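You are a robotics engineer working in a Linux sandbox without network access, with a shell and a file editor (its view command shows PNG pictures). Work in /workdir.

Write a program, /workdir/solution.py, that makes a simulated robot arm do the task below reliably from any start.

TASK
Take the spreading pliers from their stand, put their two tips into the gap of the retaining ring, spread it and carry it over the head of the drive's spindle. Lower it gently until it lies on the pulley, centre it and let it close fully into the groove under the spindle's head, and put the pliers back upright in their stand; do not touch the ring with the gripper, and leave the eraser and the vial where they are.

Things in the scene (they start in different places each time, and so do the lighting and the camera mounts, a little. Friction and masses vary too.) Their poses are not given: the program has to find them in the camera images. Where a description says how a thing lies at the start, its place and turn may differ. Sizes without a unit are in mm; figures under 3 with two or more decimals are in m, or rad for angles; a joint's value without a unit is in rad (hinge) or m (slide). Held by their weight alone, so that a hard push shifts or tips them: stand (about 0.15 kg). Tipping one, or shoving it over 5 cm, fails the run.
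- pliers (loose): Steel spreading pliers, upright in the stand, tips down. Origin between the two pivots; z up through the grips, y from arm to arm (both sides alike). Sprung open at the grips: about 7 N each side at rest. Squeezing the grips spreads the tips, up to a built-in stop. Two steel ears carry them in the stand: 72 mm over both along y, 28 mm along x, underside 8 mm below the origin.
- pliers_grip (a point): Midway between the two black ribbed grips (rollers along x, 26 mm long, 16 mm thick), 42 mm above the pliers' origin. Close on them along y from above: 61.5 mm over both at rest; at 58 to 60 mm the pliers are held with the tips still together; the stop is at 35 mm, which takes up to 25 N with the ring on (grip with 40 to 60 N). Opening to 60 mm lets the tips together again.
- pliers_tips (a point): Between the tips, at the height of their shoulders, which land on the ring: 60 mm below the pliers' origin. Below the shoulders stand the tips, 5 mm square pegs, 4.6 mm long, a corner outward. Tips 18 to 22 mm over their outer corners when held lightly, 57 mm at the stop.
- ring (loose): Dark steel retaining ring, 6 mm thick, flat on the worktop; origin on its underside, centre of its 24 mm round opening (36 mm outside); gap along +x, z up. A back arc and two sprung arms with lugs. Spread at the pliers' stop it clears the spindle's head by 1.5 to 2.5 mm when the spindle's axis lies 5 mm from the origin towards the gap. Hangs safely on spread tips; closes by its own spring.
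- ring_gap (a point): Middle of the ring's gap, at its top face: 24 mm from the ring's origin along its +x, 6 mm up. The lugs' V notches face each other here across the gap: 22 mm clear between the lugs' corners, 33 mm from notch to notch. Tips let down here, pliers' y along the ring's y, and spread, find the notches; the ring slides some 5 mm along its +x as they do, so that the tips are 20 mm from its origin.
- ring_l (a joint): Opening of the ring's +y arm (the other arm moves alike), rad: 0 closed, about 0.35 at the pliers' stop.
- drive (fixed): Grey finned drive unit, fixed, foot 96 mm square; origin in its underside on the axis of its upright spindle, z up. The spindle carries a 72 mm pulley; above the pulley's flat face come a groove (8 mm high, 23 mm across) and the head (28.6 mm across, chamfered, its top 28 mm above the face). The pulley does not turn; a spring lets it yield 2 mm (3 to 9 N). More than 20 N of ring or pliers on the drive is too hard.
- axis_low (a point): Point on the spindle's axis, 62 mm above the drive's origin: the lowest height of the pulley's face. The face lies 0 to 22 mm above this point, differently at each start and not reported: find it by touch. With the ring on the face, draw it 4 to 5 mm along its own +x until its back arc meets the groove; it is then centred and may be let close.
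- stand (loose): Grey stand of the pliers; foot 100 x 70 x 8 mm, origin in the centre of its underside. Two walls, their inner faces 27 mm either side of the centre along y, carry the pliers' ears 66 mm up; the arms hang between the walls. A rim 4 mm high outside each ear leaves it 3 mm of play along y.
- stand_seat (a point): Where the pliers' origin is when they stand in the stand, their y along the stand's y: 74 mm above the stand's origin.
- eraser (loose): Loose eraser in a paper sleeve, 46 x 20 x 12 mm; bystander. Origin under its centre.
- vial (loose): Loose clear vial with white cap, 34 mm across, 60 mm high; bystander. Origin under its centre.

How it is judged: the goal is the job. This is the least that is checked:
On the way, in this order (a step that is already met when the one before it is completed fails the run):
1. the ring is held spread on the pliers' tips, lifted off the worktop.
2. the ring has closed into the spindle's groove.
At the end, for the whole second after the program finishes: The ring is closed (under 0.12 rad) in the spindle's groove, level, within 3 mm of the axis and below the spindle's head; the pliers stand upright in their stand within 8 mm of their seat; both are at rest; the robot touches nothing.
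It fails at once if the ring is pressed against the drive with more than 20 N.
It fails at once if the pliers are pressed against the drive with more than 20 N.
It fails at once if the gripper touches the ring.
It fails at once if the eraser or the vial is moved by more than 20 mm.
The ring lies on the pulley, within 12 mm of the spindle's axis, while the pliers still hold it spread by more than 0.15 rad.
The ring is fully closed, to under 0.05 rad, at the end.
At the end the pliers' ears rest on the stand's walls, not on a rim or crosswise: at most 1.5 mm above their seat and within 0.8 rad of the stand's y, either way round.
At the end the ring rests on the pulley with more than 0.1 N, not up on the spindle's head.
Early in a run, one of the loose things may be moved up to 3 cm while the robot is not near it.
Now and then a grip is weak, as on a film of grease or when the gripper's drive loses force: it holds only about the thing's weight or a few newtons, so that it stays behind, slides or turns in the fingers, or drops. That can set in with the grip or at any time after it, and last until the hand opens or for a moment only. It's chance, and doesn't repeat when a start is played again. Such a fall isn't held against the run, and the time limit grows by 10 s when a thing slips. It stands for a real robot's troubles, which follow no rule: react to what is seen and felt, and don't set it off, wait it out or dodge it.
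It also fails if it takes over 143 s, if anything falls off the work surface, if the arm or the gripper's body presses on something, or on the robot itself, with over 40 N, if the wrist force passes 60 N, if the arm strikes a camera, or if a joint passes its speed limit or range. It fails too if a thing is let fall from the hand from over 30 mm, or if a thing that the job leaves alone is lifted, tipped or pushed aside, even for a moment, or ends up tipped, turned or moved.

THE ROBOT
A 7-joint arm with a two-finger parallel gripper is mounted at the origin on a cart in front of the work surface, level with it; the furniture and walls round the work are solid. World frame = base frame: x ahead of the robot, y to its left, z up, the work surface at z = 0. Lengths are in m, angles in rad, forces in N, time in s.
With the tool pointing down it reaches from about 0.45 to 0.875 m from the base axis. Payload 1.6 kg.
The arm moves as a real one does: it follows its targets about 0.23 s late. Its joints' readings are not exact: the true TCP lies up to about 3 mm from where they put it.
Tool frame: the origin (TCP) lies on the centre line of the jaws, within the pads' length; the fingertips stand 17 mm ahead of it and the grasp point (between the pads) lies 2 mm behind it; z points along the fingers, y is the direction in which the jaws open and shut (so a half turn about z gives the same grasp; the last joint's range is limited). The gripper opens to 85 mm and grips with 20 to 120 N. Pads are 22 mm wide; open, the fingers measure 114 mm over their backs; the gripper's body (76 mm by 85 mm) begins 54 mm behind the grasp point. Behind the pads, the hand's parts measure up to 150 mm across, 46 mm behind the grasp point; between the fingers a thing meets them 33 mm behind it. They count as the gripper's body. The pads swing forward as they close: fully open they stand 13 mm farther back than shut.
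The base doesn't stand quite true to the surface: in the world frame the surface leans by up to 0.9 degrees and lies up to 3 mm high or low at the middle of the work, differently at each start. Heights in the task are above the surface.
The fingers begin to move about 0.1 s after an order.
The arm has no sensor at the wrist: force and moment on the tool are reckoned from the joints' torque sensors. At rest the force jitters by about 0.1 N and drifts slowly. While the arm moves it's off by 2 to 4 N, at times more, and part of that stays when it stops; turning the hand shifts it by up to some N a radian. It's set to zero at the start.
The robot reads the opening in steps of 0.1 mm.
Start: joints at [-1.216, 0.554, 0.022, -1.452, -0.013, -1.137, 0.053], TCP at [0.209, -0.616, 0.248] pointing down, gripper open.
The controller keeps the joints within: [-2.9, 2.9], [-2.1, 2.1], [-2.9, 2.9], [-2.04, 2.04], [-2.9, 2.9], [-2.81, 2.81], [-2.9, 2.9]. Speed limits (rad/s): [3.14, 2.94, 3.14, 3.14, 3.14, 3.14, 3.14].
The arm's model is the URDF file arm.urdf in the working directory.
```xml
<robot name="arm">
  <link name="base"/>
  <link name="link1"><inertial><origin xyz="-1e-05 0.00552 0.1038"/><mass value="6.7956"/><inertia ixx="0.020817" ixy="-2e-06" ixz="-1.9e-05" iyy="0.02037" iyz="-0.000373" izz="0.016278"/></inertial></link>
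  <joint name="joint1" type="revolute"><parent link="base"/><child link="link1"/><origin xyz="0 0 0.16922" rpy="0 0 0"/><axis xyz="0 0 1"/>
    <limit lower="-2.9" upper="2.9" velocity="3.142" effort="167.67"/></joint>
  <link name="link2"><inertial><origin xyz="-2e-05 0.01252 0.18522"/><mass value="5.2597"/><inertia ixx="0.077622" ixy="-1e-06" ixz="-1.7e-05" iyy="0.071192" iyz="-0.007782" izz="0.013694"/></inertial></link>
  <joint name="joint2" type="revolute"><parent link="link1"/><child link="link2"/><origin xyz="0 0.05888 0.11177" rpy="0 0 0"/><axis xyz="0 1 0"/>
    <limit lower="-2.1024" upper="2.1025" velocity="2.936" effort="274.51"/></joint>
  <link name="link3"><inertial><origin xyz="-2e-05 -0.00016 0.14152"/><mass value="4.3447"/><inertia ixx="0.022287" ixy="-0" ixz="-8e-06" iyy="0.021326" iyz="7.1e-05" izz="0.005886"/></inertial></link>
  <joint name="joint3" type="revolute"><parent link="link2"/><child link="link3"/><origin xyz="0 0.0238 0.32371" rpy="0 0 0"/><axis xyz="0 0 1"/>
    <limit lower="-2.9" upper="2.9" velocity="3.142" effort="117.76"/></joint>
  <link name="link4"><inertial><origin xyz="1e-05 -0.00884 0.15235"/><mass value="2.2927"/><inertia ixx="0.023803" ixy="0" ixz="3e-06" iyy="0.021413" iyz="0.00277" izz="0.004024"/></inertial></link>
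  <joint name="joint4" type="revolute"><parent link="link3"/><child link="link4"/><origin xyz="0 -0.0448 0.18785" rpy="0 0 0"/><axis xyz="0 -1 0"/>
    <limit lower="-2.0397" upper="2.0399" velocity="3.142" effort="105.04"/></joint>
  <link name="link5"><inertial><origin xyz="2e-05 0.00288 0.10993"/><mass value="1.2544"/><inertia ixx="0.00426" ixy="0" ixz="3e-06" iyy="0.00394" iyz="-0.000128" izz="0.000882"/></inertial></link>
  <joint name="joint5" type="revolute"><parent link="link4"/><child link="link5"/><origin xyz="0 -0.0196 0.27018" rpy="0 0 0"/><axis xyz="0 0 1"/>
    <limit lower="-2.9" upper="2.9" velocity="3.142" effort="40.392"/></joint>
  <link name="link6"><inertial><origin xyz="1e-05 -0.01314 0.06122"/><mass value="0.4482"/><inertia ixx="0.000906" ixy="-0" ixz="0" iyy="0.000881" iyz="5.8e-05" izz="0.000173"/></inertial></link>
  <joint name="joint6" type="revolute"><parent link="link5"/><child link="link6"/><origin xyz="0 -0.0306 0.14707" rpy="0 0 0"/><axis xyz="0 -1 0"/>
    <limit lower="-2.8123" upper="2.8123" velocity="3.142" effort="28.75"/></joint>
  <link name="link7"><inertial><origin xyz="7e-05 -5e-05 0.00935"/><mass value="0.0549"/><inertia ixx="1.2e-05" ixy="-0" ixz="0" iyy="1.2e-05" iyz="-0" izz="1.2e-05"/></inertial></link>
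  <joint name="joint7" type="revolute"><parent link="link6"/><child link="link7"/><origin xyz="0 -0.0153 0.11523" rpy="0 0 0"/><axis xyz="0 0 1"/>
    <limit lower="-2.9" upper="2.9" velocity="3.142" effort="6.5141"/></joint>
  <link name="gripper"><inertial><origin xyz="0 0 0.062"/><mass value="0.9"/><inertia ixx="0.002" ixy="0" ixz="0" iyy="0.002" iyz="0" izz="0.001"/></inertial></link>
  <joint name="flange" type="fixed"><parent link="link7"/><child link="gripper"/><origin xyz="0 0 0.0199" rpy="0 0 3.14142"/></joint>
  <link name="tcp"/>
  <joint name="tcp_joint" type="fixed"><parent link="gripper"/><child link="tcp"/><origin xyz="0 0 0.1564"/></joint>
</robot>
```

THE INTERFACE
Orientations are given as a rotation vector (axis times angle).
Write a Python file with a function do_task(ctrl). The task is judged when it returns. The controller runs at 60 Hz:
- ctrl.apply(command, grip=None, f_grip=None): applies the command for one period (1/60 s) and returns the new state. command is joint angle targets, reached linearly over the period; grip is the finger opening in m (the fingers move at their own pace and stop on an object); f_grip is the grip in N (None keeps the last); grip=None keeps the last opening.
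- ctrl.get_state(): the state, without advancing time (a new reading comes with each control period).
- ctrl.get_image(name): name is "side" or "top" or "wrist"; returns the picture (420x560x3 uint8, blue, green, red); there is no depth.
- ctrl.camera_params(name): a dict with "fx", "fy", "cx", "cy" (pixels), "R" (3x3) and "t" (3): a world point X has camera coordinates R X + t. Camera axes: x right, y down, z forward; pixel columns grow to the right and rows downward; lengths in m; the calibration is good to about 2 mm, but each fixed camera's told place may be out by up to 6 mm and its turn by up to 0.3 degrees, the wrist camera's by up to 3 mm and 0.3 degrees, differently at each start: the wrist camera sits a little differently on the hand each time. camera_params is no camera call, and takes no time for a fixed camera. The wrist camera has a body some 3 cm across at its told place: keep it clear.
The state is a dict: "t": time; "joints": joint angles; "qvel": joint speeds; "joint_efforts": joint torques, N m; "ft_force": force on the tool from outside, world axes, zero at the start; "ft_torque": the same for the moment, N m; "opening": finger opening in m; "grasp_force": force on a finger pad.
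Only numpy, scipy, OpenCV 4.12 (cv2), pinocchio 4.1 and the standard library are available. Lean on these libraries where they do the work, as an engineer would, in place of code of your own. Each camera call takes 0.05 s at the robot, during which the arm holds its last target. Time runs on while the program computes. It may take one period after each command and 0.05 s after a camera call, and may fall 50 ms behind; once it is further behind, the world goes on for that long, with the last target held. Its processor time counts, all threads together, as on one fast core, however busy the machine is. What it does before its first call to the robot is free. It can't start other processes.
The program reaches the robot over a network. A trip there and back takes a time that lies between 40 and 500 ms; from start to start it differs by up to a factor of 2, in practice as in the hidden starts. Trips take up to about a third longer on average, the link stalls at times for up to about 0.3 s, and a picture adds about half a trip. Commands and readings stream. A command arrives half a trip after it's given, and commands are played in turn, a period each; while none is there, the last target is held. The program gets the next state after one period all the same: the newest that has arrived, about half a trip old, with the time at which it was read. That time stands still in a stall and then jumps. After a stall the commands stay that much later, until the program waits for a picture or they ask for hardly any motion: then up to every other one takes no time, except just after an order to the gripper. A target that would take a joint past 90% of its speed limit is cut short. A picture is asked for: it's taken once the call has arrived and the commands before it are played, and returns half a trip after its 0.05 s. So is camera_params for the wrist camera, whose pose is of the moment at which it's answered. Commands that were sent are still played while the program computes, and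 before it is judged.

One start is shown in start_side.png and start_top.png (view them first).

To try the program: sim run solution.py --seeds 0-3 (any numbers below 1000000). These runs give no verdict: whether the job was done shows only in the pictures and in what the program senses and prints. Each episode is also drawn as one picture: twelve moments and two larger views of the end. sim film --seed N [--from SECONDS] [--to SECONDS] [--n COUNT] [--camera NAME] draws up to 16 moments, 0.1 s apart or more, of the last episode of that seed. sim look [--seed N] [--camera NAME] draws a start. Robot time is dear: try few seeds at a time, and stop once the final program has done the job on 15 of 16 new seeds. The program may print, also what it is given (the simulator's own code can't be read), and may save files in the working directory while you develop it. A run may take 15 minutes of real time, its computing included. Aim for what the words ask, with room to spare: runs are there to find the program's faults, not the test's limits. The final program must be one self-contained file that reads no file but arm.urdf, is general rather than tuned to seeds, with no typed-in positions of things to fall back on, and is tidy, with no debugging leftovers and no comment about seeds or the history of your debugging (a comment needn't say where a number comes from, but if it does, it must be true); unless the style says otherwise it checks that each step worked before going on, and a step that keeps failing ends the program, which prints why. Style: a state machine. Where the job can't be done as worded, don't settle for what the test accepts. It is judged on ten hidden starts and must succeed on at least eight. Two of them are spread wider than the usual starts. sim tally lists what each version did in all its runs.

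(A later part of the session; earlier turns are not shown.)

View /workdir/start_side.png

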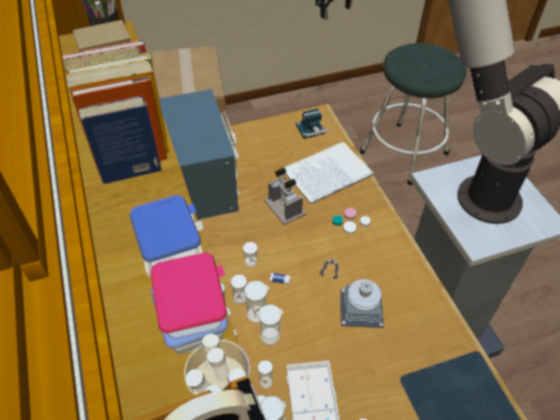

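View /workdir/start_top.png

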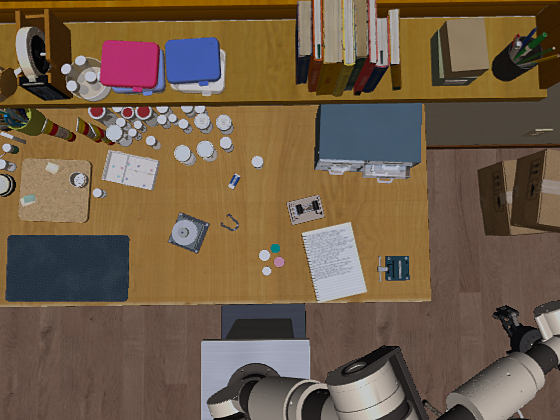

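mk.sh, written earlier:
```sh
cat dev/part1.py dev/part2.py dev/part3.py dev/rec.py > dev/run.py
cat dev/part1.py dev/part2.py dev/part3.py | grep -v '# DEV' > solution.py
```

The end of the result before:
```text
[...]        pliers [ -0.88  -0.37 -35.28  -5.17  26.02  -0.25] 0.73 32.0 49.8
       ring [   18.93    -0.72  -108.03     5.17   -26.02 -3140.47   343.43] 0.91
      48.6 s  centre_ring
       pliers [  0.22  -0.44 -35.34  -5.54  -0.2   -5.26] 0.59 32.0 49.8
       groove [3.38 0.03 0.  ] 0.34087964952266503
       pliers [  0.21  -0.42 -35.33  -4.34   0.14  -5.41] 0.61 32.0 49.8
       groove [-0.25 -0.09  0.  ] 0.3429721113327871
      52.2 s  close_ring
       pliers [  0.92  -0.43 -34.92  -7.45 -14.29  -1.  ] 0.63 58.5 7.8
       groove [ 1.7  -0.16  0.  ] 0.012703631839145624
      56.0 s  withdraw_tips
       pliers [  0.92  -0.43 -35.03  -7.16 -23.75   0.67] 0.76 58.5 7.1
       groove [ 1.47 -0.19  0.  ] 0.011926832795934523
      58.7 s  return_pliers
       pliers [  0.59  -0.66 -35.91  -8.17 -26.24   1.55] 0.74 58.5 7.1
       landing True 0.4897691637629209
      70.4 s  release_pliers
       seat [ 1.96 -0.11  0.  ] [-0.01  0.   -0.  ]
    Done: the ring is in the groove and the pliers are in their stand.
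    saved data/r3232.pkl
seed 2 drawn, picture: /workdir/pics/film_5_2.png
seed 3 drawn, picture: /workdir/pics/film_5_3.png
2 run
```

```bash
cd /workdir; python3 dev/v.py 9324 "[8,12,13,14,15,16]" "(200,110,390,270,3.5)"; python3 dev/plot.py 9324 "[(26,36),(40,62)]"
```

View /workdir/m.png

View /workdir/m2.png

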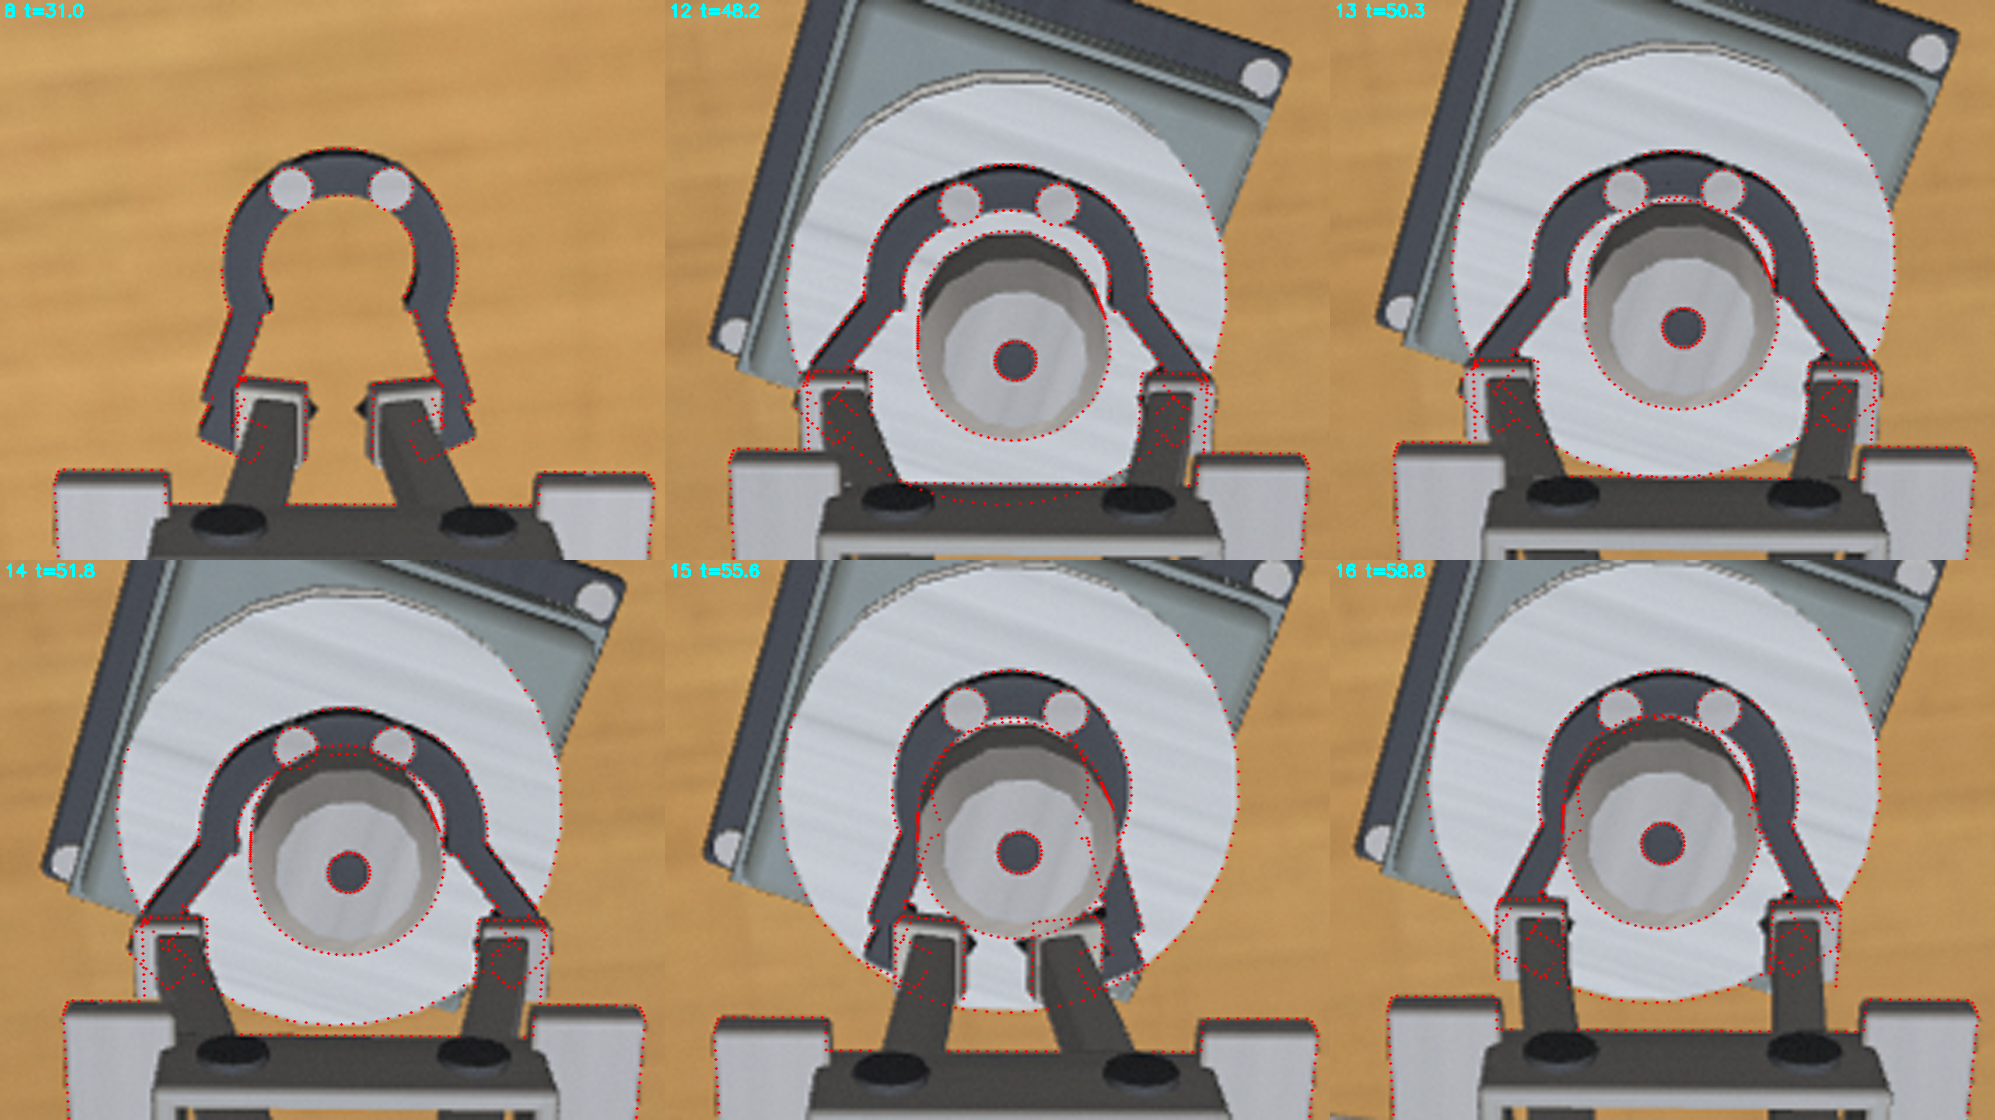

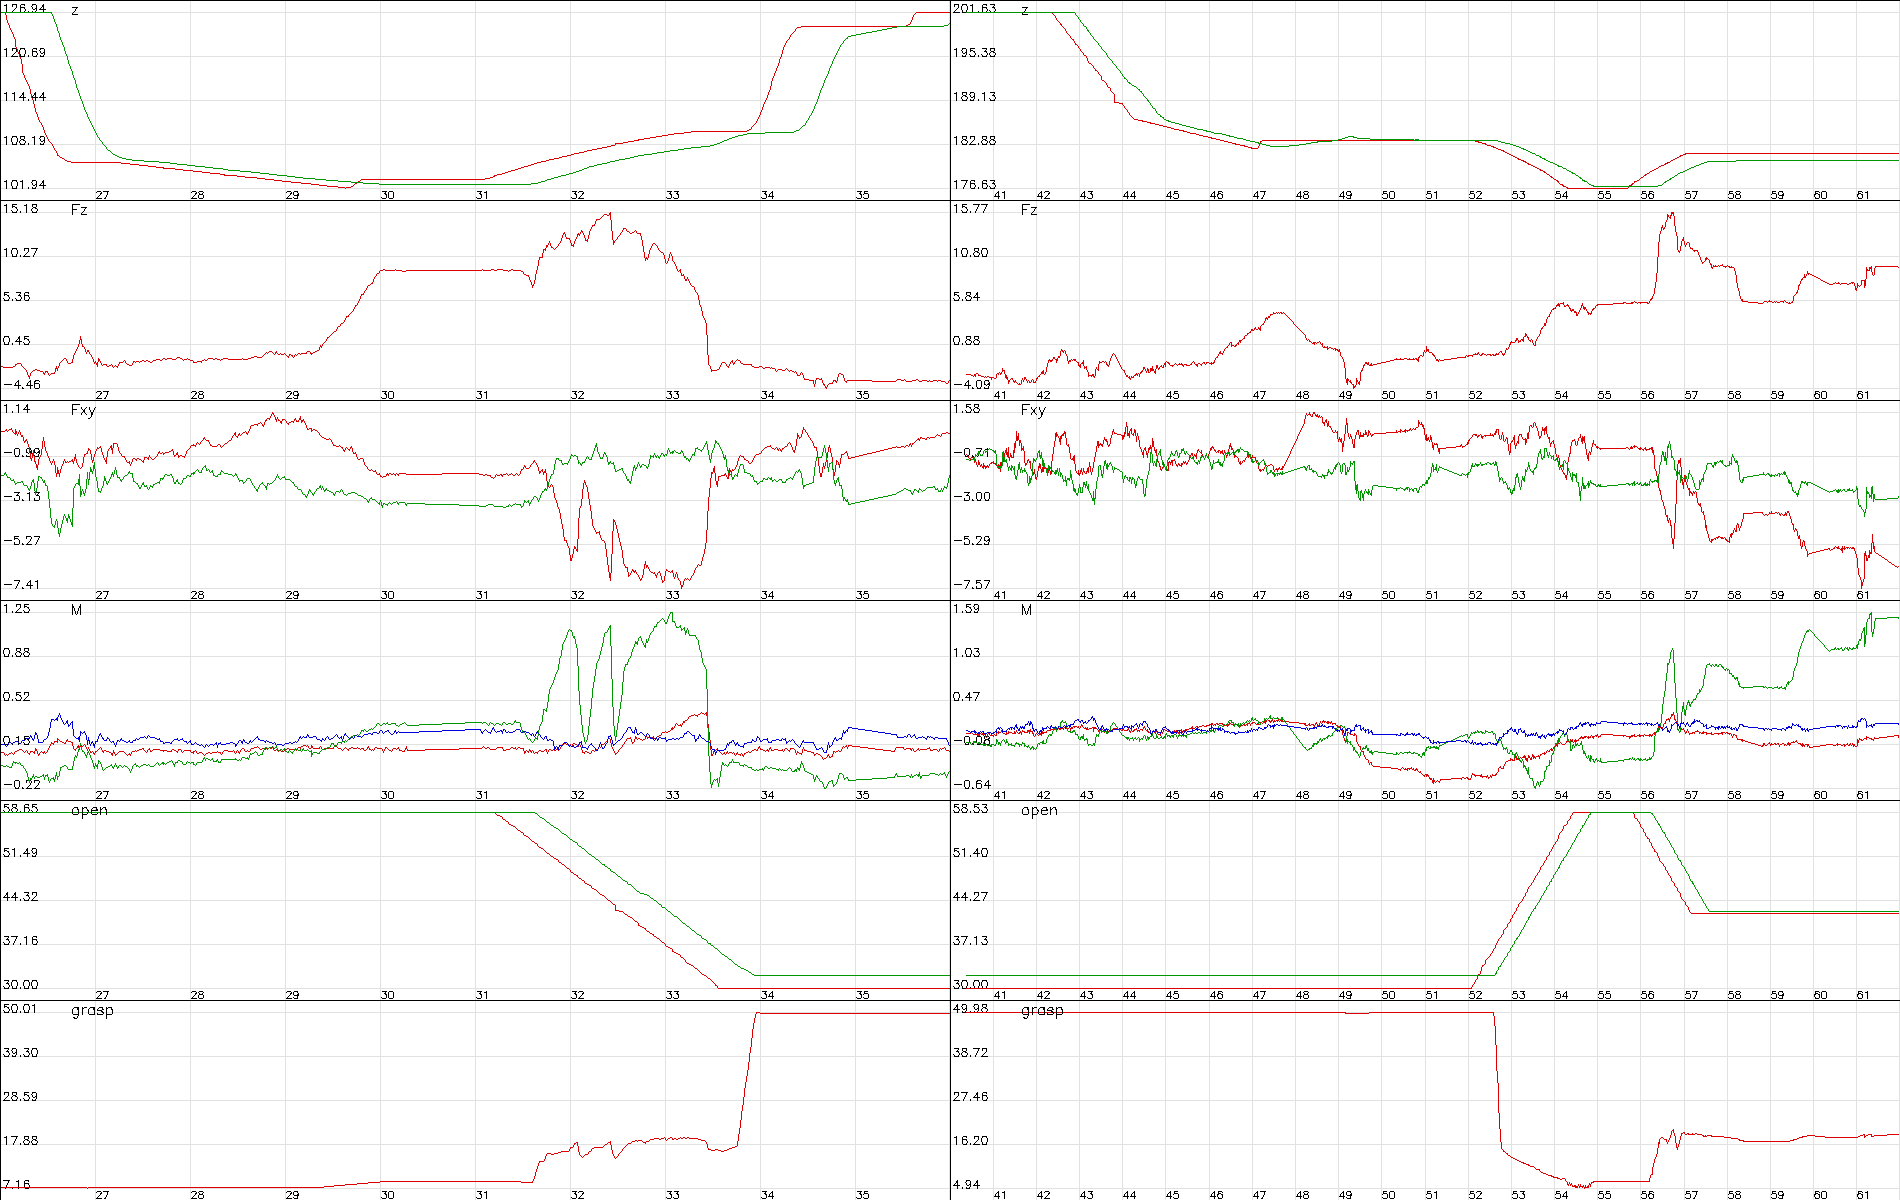

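```bash
cd /workdir; cat > dev/ed.py <<'E'
def ed(f,*pairs):
    s=open(f).read()
    for a,b in zip(pairs[::2],pairs[1::2]):
        assert s.count(a)==1,(s.count(a),a)
        s=s.replace(a,b)
    open(f,'w').write(s)
E
PYTHONPATH=dev python3 - <<'E'
from ed import ed
ed('dev/part2.py','''            push = np.array(self.forces)[:, Z]
            if push[-6:].mean() - push[:12].mean() > threshold:
                self.move_to_height(self.height() + 0.3 * MM, least=0.2)
''','''            self.free_force = np.mean(list(self.forces)[:12])
            if self.pressure() > threshold:
                self.move_to_height(self.height() + 0.6 * MM, least=0.2)
''','''        self.forces.append(np.array(self.state["ft_force"]))''','''        self.forces.append(self.state["ft_force"][Z])''',
'''    def height(self):''','''    def pressure(self):
        """Upward force on the hand, over what was read before the last contact."""
        return np.mean(list(self.forces)[-6:]) - self.free_force

    def height(self):''','''1.2 * RATE))
''','''1.2 * RATE))
        self.free_force = 0.0
''')
ed('dev/part3.py','''RING_APPROACH = np.array([4.3, 4.0, 2.1, 0.7, 0.0, 0.0]) * MM''','''TIPS_DESCENT = np.array([4.9, 4.7, 4.4, 3.7, 2.4, -0.6]) * MM
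RING_APPROACH = np.array([5.0, 4.7, 2.6, 1.0, 0.0, 0.0]) * MM''',
'''[0, 0, descent(width)])''','''[0, 0, np.interp(width, SQUEEZE_OPENINGS, TIPS_DESCENT)])''',
'''            robot.opening = width
''','''            base[Z] += RELIEF * max(0.0, robot.pressure() - LIGHT_PRESSURE) / RATE
            robot.opening = width
''','MAX_FAILURES = 3','''LIGHT_PRESSURE, RELIEF = 2.5, 0.12 * MM             # the hand rises by RELIEF per s and excess N
MAX_FAILURES = 3''',
'''        if tilt(held) < 0.03:
            held = frame(make_pose(held.translation))
''','','''def tilt(placement):
    return np.arccos(min(1.0, placement.rotation[Z, Z]))


''','',
'''        for _ in range(4):
            self.bring(self.ring_axis(), self.spindle[:3] + [0, 0, HEAD_HEIGHT + 5 * MM],
                       speed=0.08)
''','''        self.bring(self.ring_axis(), self.spindle[:3] + [0, 0, HEAD_HEIGHT + 5 * MM], speed=0.08)
        for _ in range(4):
''','''< 0.7 * MM:
                return self.lower_ring
''','''< 0.7 * MM:
                return self.lower_ring
            robot.shift(-0.8 * miss * [1, 1, 0])
''','''        for _ in range(4):
            self.robot.shift(np.r_[(self.spindle - self.ring)[:2], 0], speed=8 * MM)
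            if np.linalg.norm(self.look_at_groove()) < 1.0 * MM:
''','''        along = heading(self.ring[YAW])
        for _ in range(3):
            self.robot.shift(along * (along @ (self.spindle - self.ring)[:3]), speed=8 * MM)
            if self.look_at_groove()[X] < 1.0 * MM:
''','''> 1.8 * MM or self.ring[SPREAD] > 0.035:
            self.squeeze(42 * MM)
            self.ring[SPREAD] = 0.17''','''> 2.0 * MM or self.ring[SPREAD] > 0.035:
            self.robot.shift([0, 0, MM])
            self.squeeze(46 * MM)
            self.ring[SPREAD] = 0.1''',
'''        return (self.ring - self.spindle)[:2]''','''        return frame(self.ring).actInv(self.spindle[:3])[:2]''',
'''returns its level offset from the spindle's axis''','''returns where the spindle's axis lies in its frame''',
'''np.r_[-1.0 * MM * heading(self.robot.pose[YAW])[:2] * 0, 8 * MM]''','[0, 0, 8 * MM]')
E
sh dev/mk.sh; sim run dev/run.py --seeds 2,0,4,5
```

```text
seed 2: ran (68.96 s, 1.04 s of it while the program computed)
  peaks (forces smoothed over 0.04 s; joint_speed as a share of its limit): {'wrist_N': 17.48, 'joint_speed': 0.56}
  printed:
       0.1 s  survey
       0.1 s  measure_spindle
      10.6 s  take_pliers
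       pliers [ -0.83  -0.31 -36.35 -17.72   3.79   0.18] 0.72 58.6 7.2
      19.6 s  find_ring
       pliers [ -0.65  -0.23 -35.82 -17.38   4.51  -0.46] 0.69 58.6 7.2
      22.5 s  insert_tips
       pliers [ -0.71  -0.27 -35.94 -17.17   8.36   0.48] 0.68 58.6 7.2
       pliers [ -0.62  -0.27 -35.73 -19.46   3.36   1.68] 0.67 58.6 8.1
       miss [-0.46  0.21  0.73]
      30.6 s  spread_ring
       pliers [ -0.66  -0.61 -35.71 -23.85   3.98   1.14] 0.76 32.0 49.7
       ring [  20.89   -2.14 -108.07   23.88   -3.93 3139.73  323.55] 0.99
      35.2 s  align_ring
       pliers [ -0.92  -0.81 -36.25 -21.82   0.6    1.13] 0.77 32.0 49.7
       ring [  20.78   -2.17 -108.53   21.83   -0.54 3140.02  325.49] 0.99
       miss [-0.27  0.47 32.75]
      38.8 s  lower_ring
       landing True 1.1437116992780438
       pliers [ -0.85  -0.55 -35.73 -22.58   8.21   1.58] 0.72 32.0 49.8
       ring [   20.24    -1.99  -108.14    22.58    -8.18 -3141.35   332.03] 0.94
      46.0 s  centre_ring
       pliers [  0.28  -0.64 -35.54 -26.66  -7.02   3.49] 0.57 32.0 49.7
       groove [ 2.21 -0.5   0.  ] 0.3380224517563984
       pliers [  0.19  -0.61 -35.62 -32.64  -6.7    5.37] 0.61 32.0 49.7
       groove [-0.37 -0.28  0.  ] 0.339025482140315
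      49.5 s  close_ring
       pliers [ -0.4   -0.39 -36.4  -20.39  -8.32   0.94] 0.68 58.5 7.1
       groove [-0.61 -0.27  0.  ] 0.013727087417941108
      53.3 s  withdraw_tips
       pliers [ -0.55  -0.43 -36.7  -18.66  -9.85   0.29] 0.77 58.5 7.1
       groove [-0.62 -0.27  0.  ] 0.0119351918293462
      55.7 s  return_pliers
       pliers [ -0.3   -0.3  -36.27 -18.74  -8.16  -1.31] 0.71 58.5 7.1
       landing True 1.3211732966763452
      64.6 s  release_pliers
       seat [ 1.91 -0.25  0.  ] [-0.01  0.   -0.  ]
    Done: the ring is in the groove and the pliers are in their stand.
    saved data/r9324.pkl
seed 0: ran (77.93 s, 1.1 s of it while the program computed)
  peaks (forces smoothed over 0.04 s; joint_speed as a share of its limit): {'wrist_N': 16.01, 'joint_speed': 0.56}
  printed:
       0.1 s  survey
       0.1 s  measure_spindle
      10.8 s  take_pliers
       pliers [ -0.23  -0.61 -35.36  -5.55   0.52  -1.4 ] 0.78 58.6 7.2
      20.6 s  find_ring
       pliers [ -0.1   -0.55 -35.08  -6.41   0.5   -2.6 ] 0.73 58.6 7.1
      27.6 s  insert_tips
       pliers [ -0.27  -0.61 -35.5   -6.06   3.39  -4.31] 0.54 58.6 7.1
       pliers [ -0.74  -0.9  -36.58 -10.77  -7.31   2.83] 0.59 58.6 8.3
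       miss [-0.02  0.26  0.44]
      35.1 s  spread_ring
       pliers [ -0.33  -0.95 -35.5   -6.91  -2.88  -3.46] 0.67 32.0 49.7
       ring [  21.8    -1.39 -107.73    6.9     2.86 3141.36  321.27] 0.97
      39.5 s  align_ring
       pliers [ -0.16  -0.84 -35.07  -8.78   0.55  -2.18] 0.72 32.0 49.7
       ring [   21.75    -1.38  -107.37     8.79    -0.56 -3141.12   323.4 ] 0.97
       miss [ 0.4  -0.02 33.5 ]
      43.9 s  lower_ring
       landing True 1.2055571372253382
       pliers [ -0.31  -0.97 -34.97 -11.71   8.97  -1.22] 0.72 32.0 49.8
       ring [  20.68   -1.78 -107.38   11.72   -8.98 3141.56  335.18] 0.94
      51.1 s  centre_ring
       pliers [  0.42  -0.84 -34.86  -7.91  -2.74  -4.45] 0.6 32.0 49.7
       groove [ 1.76 -0.25  0.  ] 0.34207999929829414
       pliers [  0.71  -0.85 -34.83 -11.72  -8.9   -2.75] 0.58 32.0 49.8
       groove [ 0.29 -0.29  0.  ] 0.34190758977608976
      54.4 s  close_ring
       pliers [  0.21  -0.57 -35.19  -5.62 -10.66   1.17] 0.66 58.5 7.1
       groove [-0.49  0.06  0.  ] 0.015061024848435812
      58.2 s  withdraw_tips
       pliers [  0.24  -0.56 -35.2   -5.49  -9.01  -3.51] 0.77 58.5 7.1
       groove [-0.46  0.08  0.  ] 0.012406274658916442
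      60.6 s  return_pliers
       pliers [  0.18  -0.59 -35.37  -5.21  -9.53  -2.14] 0.78 58.5 7.1
       landing True 1.2952139304070047
      73.6 s  release_pliers
       seat [0.59 0.67 0.  ] [-0.01  0.    0.  ]
    Done: the ring is in the groove and the pliers are in their stand.
    saved data/r4455.pkl
seed 4: ran (71.27 s, 1.02 s of it while the program computed)
  peaks (forces smoothed over 0.04 s; joint_speed as a share of its limit): {'wrist_N': 16.94, 'joint_speed': 0.56}
  printed:
       0.2 s  survey
       0.2 s  measure_spindle
      10.7 s  take_pliers
       pliers [  0.06   0.03 -35.47   1.16  -7.87  -0.3 ] 0.79 58.6 7.2
      19.9 s  find_ring
       pliers [ -0.03   0.04 -35.69   1.62  -8.76  -0.44] 0.79 58.6 7.1
      22.2 s  insert_tips
       pliers [  0.14   0.02 -35.33   0.45  -3.63  -2.42] 0.76 58.6 7.1
       pliers [  0.16  -0.03 -35.39  -0.51 -14.31  -0.44] 0.67 58.6 8.4
       miss [-0.39  0.23  0.91]
      30.0 s  spread_ring
       pliers [  0.07   0.01 -35.24   3.42  -9.65  -1.38] 0.73 32.1 49.7
       ring [   22.56     0.26  -107.32    -3.41     9.65 -3141.57   323.64] 0.98
      34.5 s  align_ring
       pliers [ -0.41   0.21 -36.34  -1.63 -13.55   2.56] 0.73 32.1 49.7
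       ring [   22.28     0.18  -108.31     1.61    13.54 -3141.49   325.73] 0.95
       miss [-0.19  0.8  32.26]
       pliers [ -0.41   0.21 -36.35  -1.85 -14.08   3.24] 0.74 32.1 49.7
       ring [   22.26     0.19  -108.3      1.82    14.06 -3141.5    326.58] 0.94
       miss [-0.03 -0.14 31.82]
      40.0 s  lower_ring
       landing True -0.08213468944240354
       pliers [ -0.48   0.27 -35.82   1.27  -0.76  -0.23] 0.69 32.1 49.7
       ring [   21.1      0.33  -108.02    -1.26     0.76 -3140.68   340.15] 0.93
      47.9 s  centre_ring
       pliers [  0.5    0.11 -35.79  11.36 -20.03  -6.7 ] 0.55 32.1 49.7
       groove [2.16 0.31 0.  ] 0.34157377143199175
       pliers [  0.67   0.17 -35.73   5.44 -21.98  -1.1 ] 0.53 32.1 49.7
       groove [ 0.13 -0.14  0.  ] 0.34217366599340504
      51.6 s  close_ring
       pliers [  0.05   0.12 -36.16   4.2  -19.42  -0.37] 0.65 58.5 7.3
       groove [-0.4  -0.09  0.  ] 0.013870789162500955
      55.3 s  withdraw_tips
       pliers [ -0.08   0.09 -36.27   2.54 -22.38  -6.95] 0.76 58.5 7.2
       groove [-0.4  -0.17  0.  ] 0.012063486814662974
      57.9 s  return_pliers
       pliers [  0.38   0.03 -35.53   0.51 -17.34  -1.64] 0.77 58.5 7.2
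       landing True 0.9353778917103178
      66.9 s  release_pliers
       seat [0.35 0.66 0.  ] [-0.  0.  0.]
    Done: the ring is in the groove and the pliers are in their stand.
    saved data/r4556.pkl
seed 5: ran (72.13 s, 0.93 s of it while the program computed)
  peaks (forces smoothed over 0.04 s; joint_speed as a share of its limit): {'wrist_N': 18.67, 'joint_speed': 0.56}
  printed:
       0.2 s  survey
       0.2 s  measure_spindle
      10.7 s  take_pliers
       pliers [ -0.4   -0.45 -36.39 -15.17  -2.23  -2.57] 0.79 58.6 7.2
      20.9 s  find_ring
       pliers [ -0.27  -0.37 -36.08 -16.56  -1.41  -1.95] 0.79 58.6 7.1
      23.0 s  insert_tips
       pliers [ -0.21  -0.35 -35.91 -15.62   5.43  -1.96] 0.72 58.6 7.1
       pliers [ -0.1   -0.41 -36.02 -17.42  -6.89   1.31] 0.75 58.6 8.5
       miss [-0.68 -0.19  1.11]
      31.2 s  spread_ring
       pliers [ -0.21  -0.82 -35.94 -24.84  -2.45  -0.19] 0.79 32.1 49.7
       ring [  21.7    -2.49 -108.15   24.85    2.47 3139.88  324.42] 0.99
      35.7 s  align_ring
       pliers [ -0.2   -0.84 -35.91 -24.86  -1.18  -0.32] 0.75 32.1 49.7
       ring [  21.63   -2.49 -108.15   24.86    1.19 3140.83  326.42] 0.95
       miss [ 0.02  0.46 33.19]
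      40.5 s  lower_ring
       landing True 1.6486615639613456
       pliers [ -0.5   -0.76 -35.88 -23.84   5.35  -0.19] 0.73 32.1 49.7
       ring [   20.75    -2.34  -108.22    23.84    -5.37 -3140.89   332.94] 0.94
      47.5 s  centre_ring
       pliers [  0.5   -0.8  -35.74 -29.18  -9.55   1.56] 0.57 32.1 49.7
       groove [ 2.01 -0.07  0.  ] 0.33916497257685624
       pliers [  0.56  -0.79 -35.71 -27.36 -10.79   1.94] 0.59 32.1 49.7
       groove [-0.13 -0.42  0.  ] 0.3378782392235742
      51.4 s  close_ring
       pliers [  0.08  -0.37 -36.14 -14.77  -9.28  -1.48] 0.76 58.5 7.1
       groove [-0.57 -0.03  0.  ] 0.014399528884338392
      55.5 s  withdraw_tips
       pliers [ -0.03  -0.46 -36.33 -17.04  -9.5   -0.93] 0.83 58.5 7.1
       groove [-0.6  -0.01  0.  ] 0.010831393030832593
      58.4 s  return_pliers
       pliers [ -0.    -0.48 -36.28 -17.2  -10.19  -1.06] 0.78 58.5 7.1
       landing True 1.1233703071596572
      67.6 s  release_pliers
       seat [1.47 0.56 0.  ] [-0.01  0.   -0.01]
    Done: the ring is in the groove and the pliers are in their stand.
    saved data/r2251.pkl
seed 0 drawn, picture: /workdir/pics/film_9_0.png
seed 2 drawn, picture: /workdir/pics/film_9_2.png
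seed 4 drawn, picture: /workdir/pics/film_9_4.png
seed 5 drawn, picture: /workdir/pics/film_9_5.png
4 run
```

```bash
cd /workdir; python3 dev/plot.py 2251 "[(15,20),(26,36),(40,58),(63,72)]"
```

View /workdir/m2.png

View /workdir/pics/film_9_5.png

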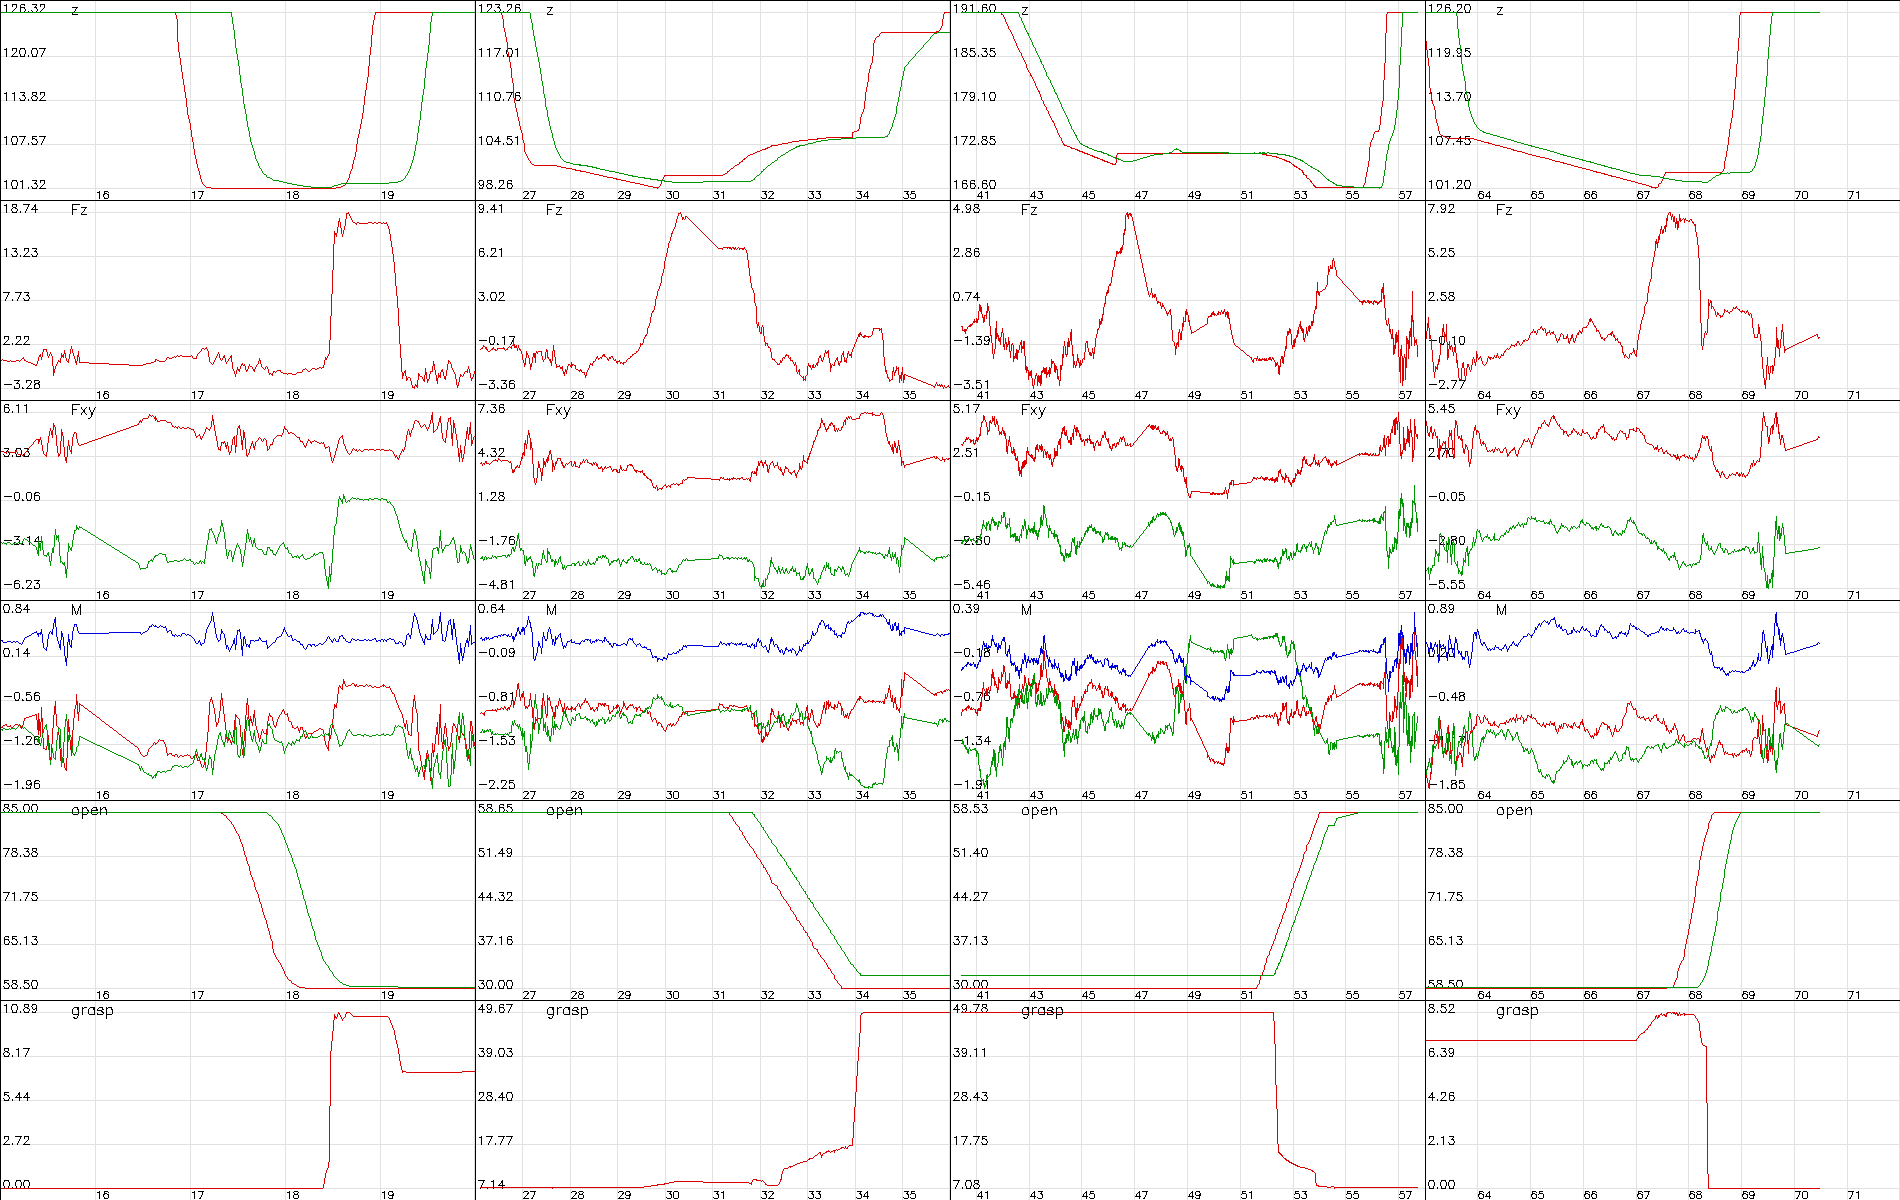

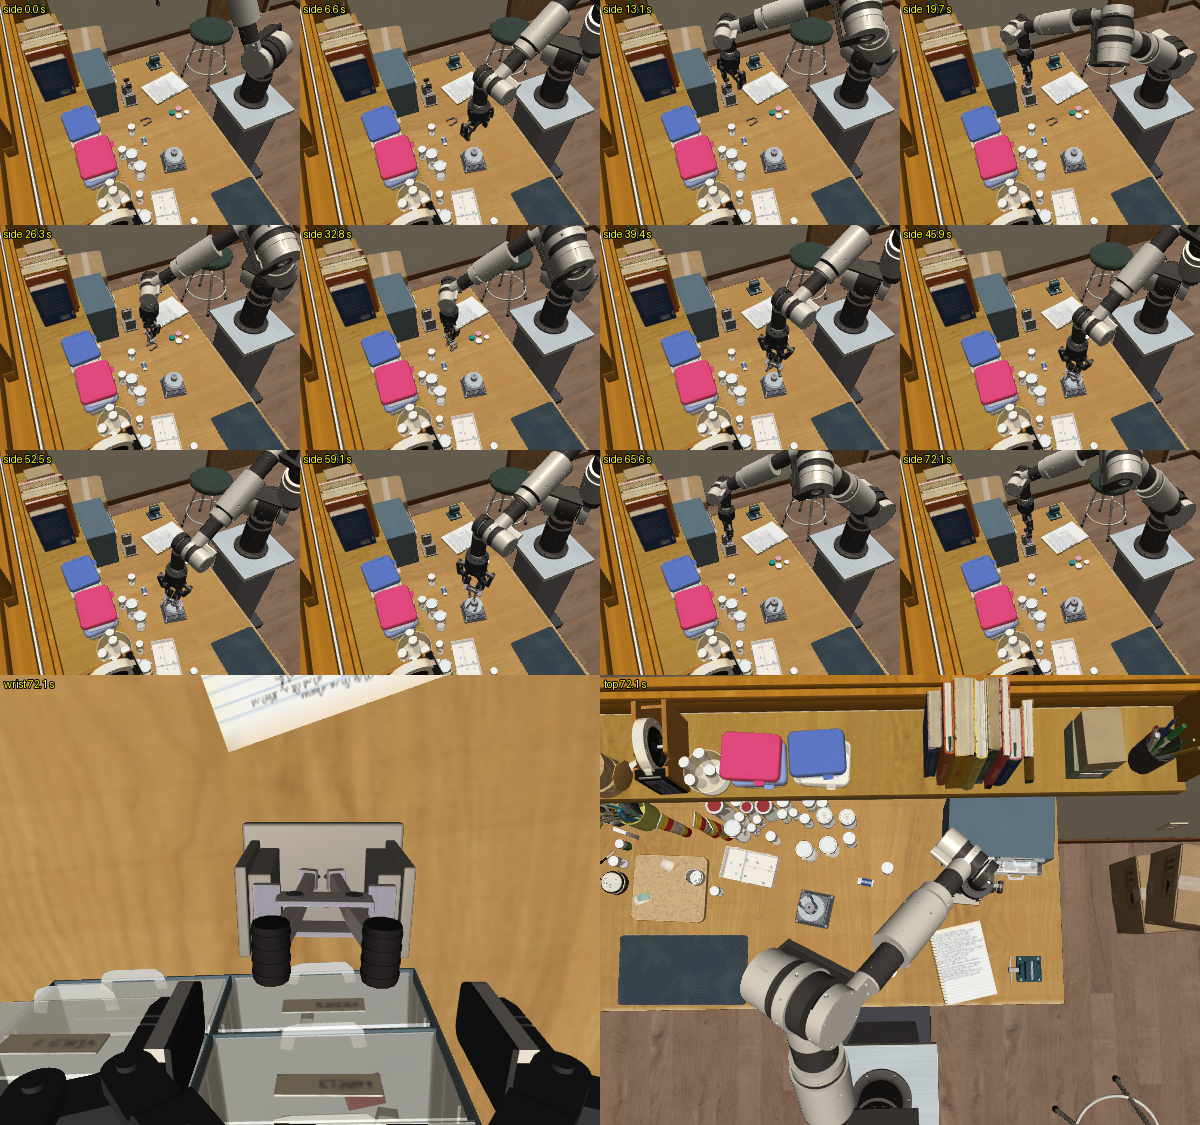

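```bash
cd /workdir; PYTHONPATH=dev python3 - <<'E'
from ed import ed
ed('dev/part3.py','''        self.bring(HELD_PLIERS, pliers[:3], pliers[YAW], speed=0.12)
        robot.move(robot.pose, opening=LIGHT_HOLD, least=1.0)
        robot.hold(0.3)
''','''        swing = np.array([0, 0, 1.5 * MM])  # of the pads, from meeting the grips to holding them
        self.bring(HELD_PLIERS, pliers[:3] - swing, pliers[YAW], speed=0.12)
        robot.move(robot.pose, opening=64 * MM, least=0.6)
        robot.shift(swing, opening=LIGHT_HOLD, least=0.7)
        robot.hold(0.2)
''','''        if agreement < 0.3:
            raise StepFailed("the pliers are not in the hand", self.take_pliers)
''','''        if agreement < 0.3:
            raise StepFailed("the pliers in the hand are not seen clearly")
''','''        opening = self.robot.state["opening"]
''','''        if not self.robot.holds_something():
            raise StepFailed("the pliers are not in the hand", self.take_pliers)
        opening = self.robot.state["opening"]
''')
ed('dev/part2.py','''    def height(self):''','''    def holds_something(self):
        return self.state["grasp_force"] > 0.3 or self.state["opening"] > self.opening + 1.5 * MM

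    def height(self):''')
E
sh dev/mk.sh; sim run dev/run.py --seeds 6-13 > o.txt; grep -E "^seed.*(ran|fail)|peaks|failed|Giving|Done|saved|Error|landing|seat" o.txt
```

```text
seed 6: ran (85.74 s, 0.86 s of it while the program computed)
  peaks (forces smoothed over 0.04 s; joint_speed as a share of its limit): {'wrist_N': 12.37, 'joint_speed': 0.56}
       landing True 3.229477597200825
              failed: the ring stops short of the pulley
       landing True 2.3661365462119557
       landing True 0.7375410965795443
       seat [ 0.88 -0.09  0.  ] [-0.01  0.    0.  ]
    Done: the ring is in the groove and the pliers are in their stand.
    saved data/r8658.pkl
seed 7: ran (75.36 s, 0.86 s of it while the program computed)
  peaks (forces smoothed over 0.04 s; joint_speed as a share of its limit): {'wrist_N': 12.21, 'joint_speed': 0.56}
       landing True 1.2557823781023103
       landing True 0.9609725389993495
       seat [ 1.52 -0.14  0.  ] [-0.01  0.   -0.  ]
    Done: the ring is in the groove and the pliers are in their stand.
    saved data/r4705.pkl
seed 8: ran (82.85 s, 1.0 s of it while the program computed)
  peaks (forces smoothed over 0.04 s; joint_speed as a share of its limit): {'wrist_N': 12.5, 'joint_speed': 0.56}
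       landing True 0.8256594482362045
       landing True 0.630979718569194
       seat [ 0.63 -0.6   0.  ] [-0.01  0.    0.  ]
    Done: the ring is in the groove and the pliers are in their stand.
    saved data/r7699.pkl
seed 9: ran (69.59 s, 0.92 s of it while the program computed)
  peaks (forces smoothed over 0.04 s; joint_speed as a share of its limit): {'wrist_N': 12.6, 'joint_speed': 0.56}
       landing True 1.9693547934320765
       landing True 1.2772152391687523
       seat [0.77 0.25 0.  ] [-0.  0.  0.]
    Done: the ring is in the groove and the pliers are in their stand.
    saved data/r2199.pkl
seed 10: ran (73.03 s, 0.84 s of it while the program computed)
  peaks (forces smoothed over 0.04 s; joint_speed as a share of its limit): {'wrist_N': 13.23, 'joint_speed': 0.56}
       landing True 1.6691034639789715
       landing True 1.1890623398477103
       seat [1.44 0.37 0.  ] [-0.01  0.   -0.  ]
    Done: the ring is in the groove and the pliers are in their stand.
    saved data/r624.pkl
seed 11: ran (72.19 s, 0.9 s of it while the program computed)
  peaks (forces smoothed over 0.04 s; joint_speed as a share of its limit): {'wrist_N': 13.06, 'joint_speed': 0.56}
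       landing True -0.2605475216523878
       landing True 1.1782978457753612
       seat [ 1.47 -0.27  0.  ] [-0.01  0.   -0.  ]
    Done: the ring is in the groove and the pliers are in their stand.
    saved data/r2182.pkl
seed 12: ran (74.78 s, 0.94 s of it while the program computed)
  peaks (forces smoothed over 0.04 s; joint_speed as a share of its limit): {'wrist_N': 11.52, 'joint_speed': 0.56}
       landing True 2.501164554598673
       landing True 2.282793084273607
       seat [ 0.66 -0.08  0.  ] [-0.  0.  0.]
    Done: the ring is in the groove and the pliers are in their stand.
    saved data/r8133.pkl
seed 13: ran (79.66 s, 1.06 s of it while the program computed)
  peaks (forces smoothed over 0.04 s; joint_speed as a share of its limit): {'wrist_N': 13.75, 'joint_speed': 0.56}
       landing True 1.1506548777659165
       landing True 1.038290766449415
       seat [ 1.33 -0.59  0.  ] [-0.01  0.   -0.  ]
    Done: the ring is in the groove and the pliers are in their stand.
    saved data/r9055.pkl
```

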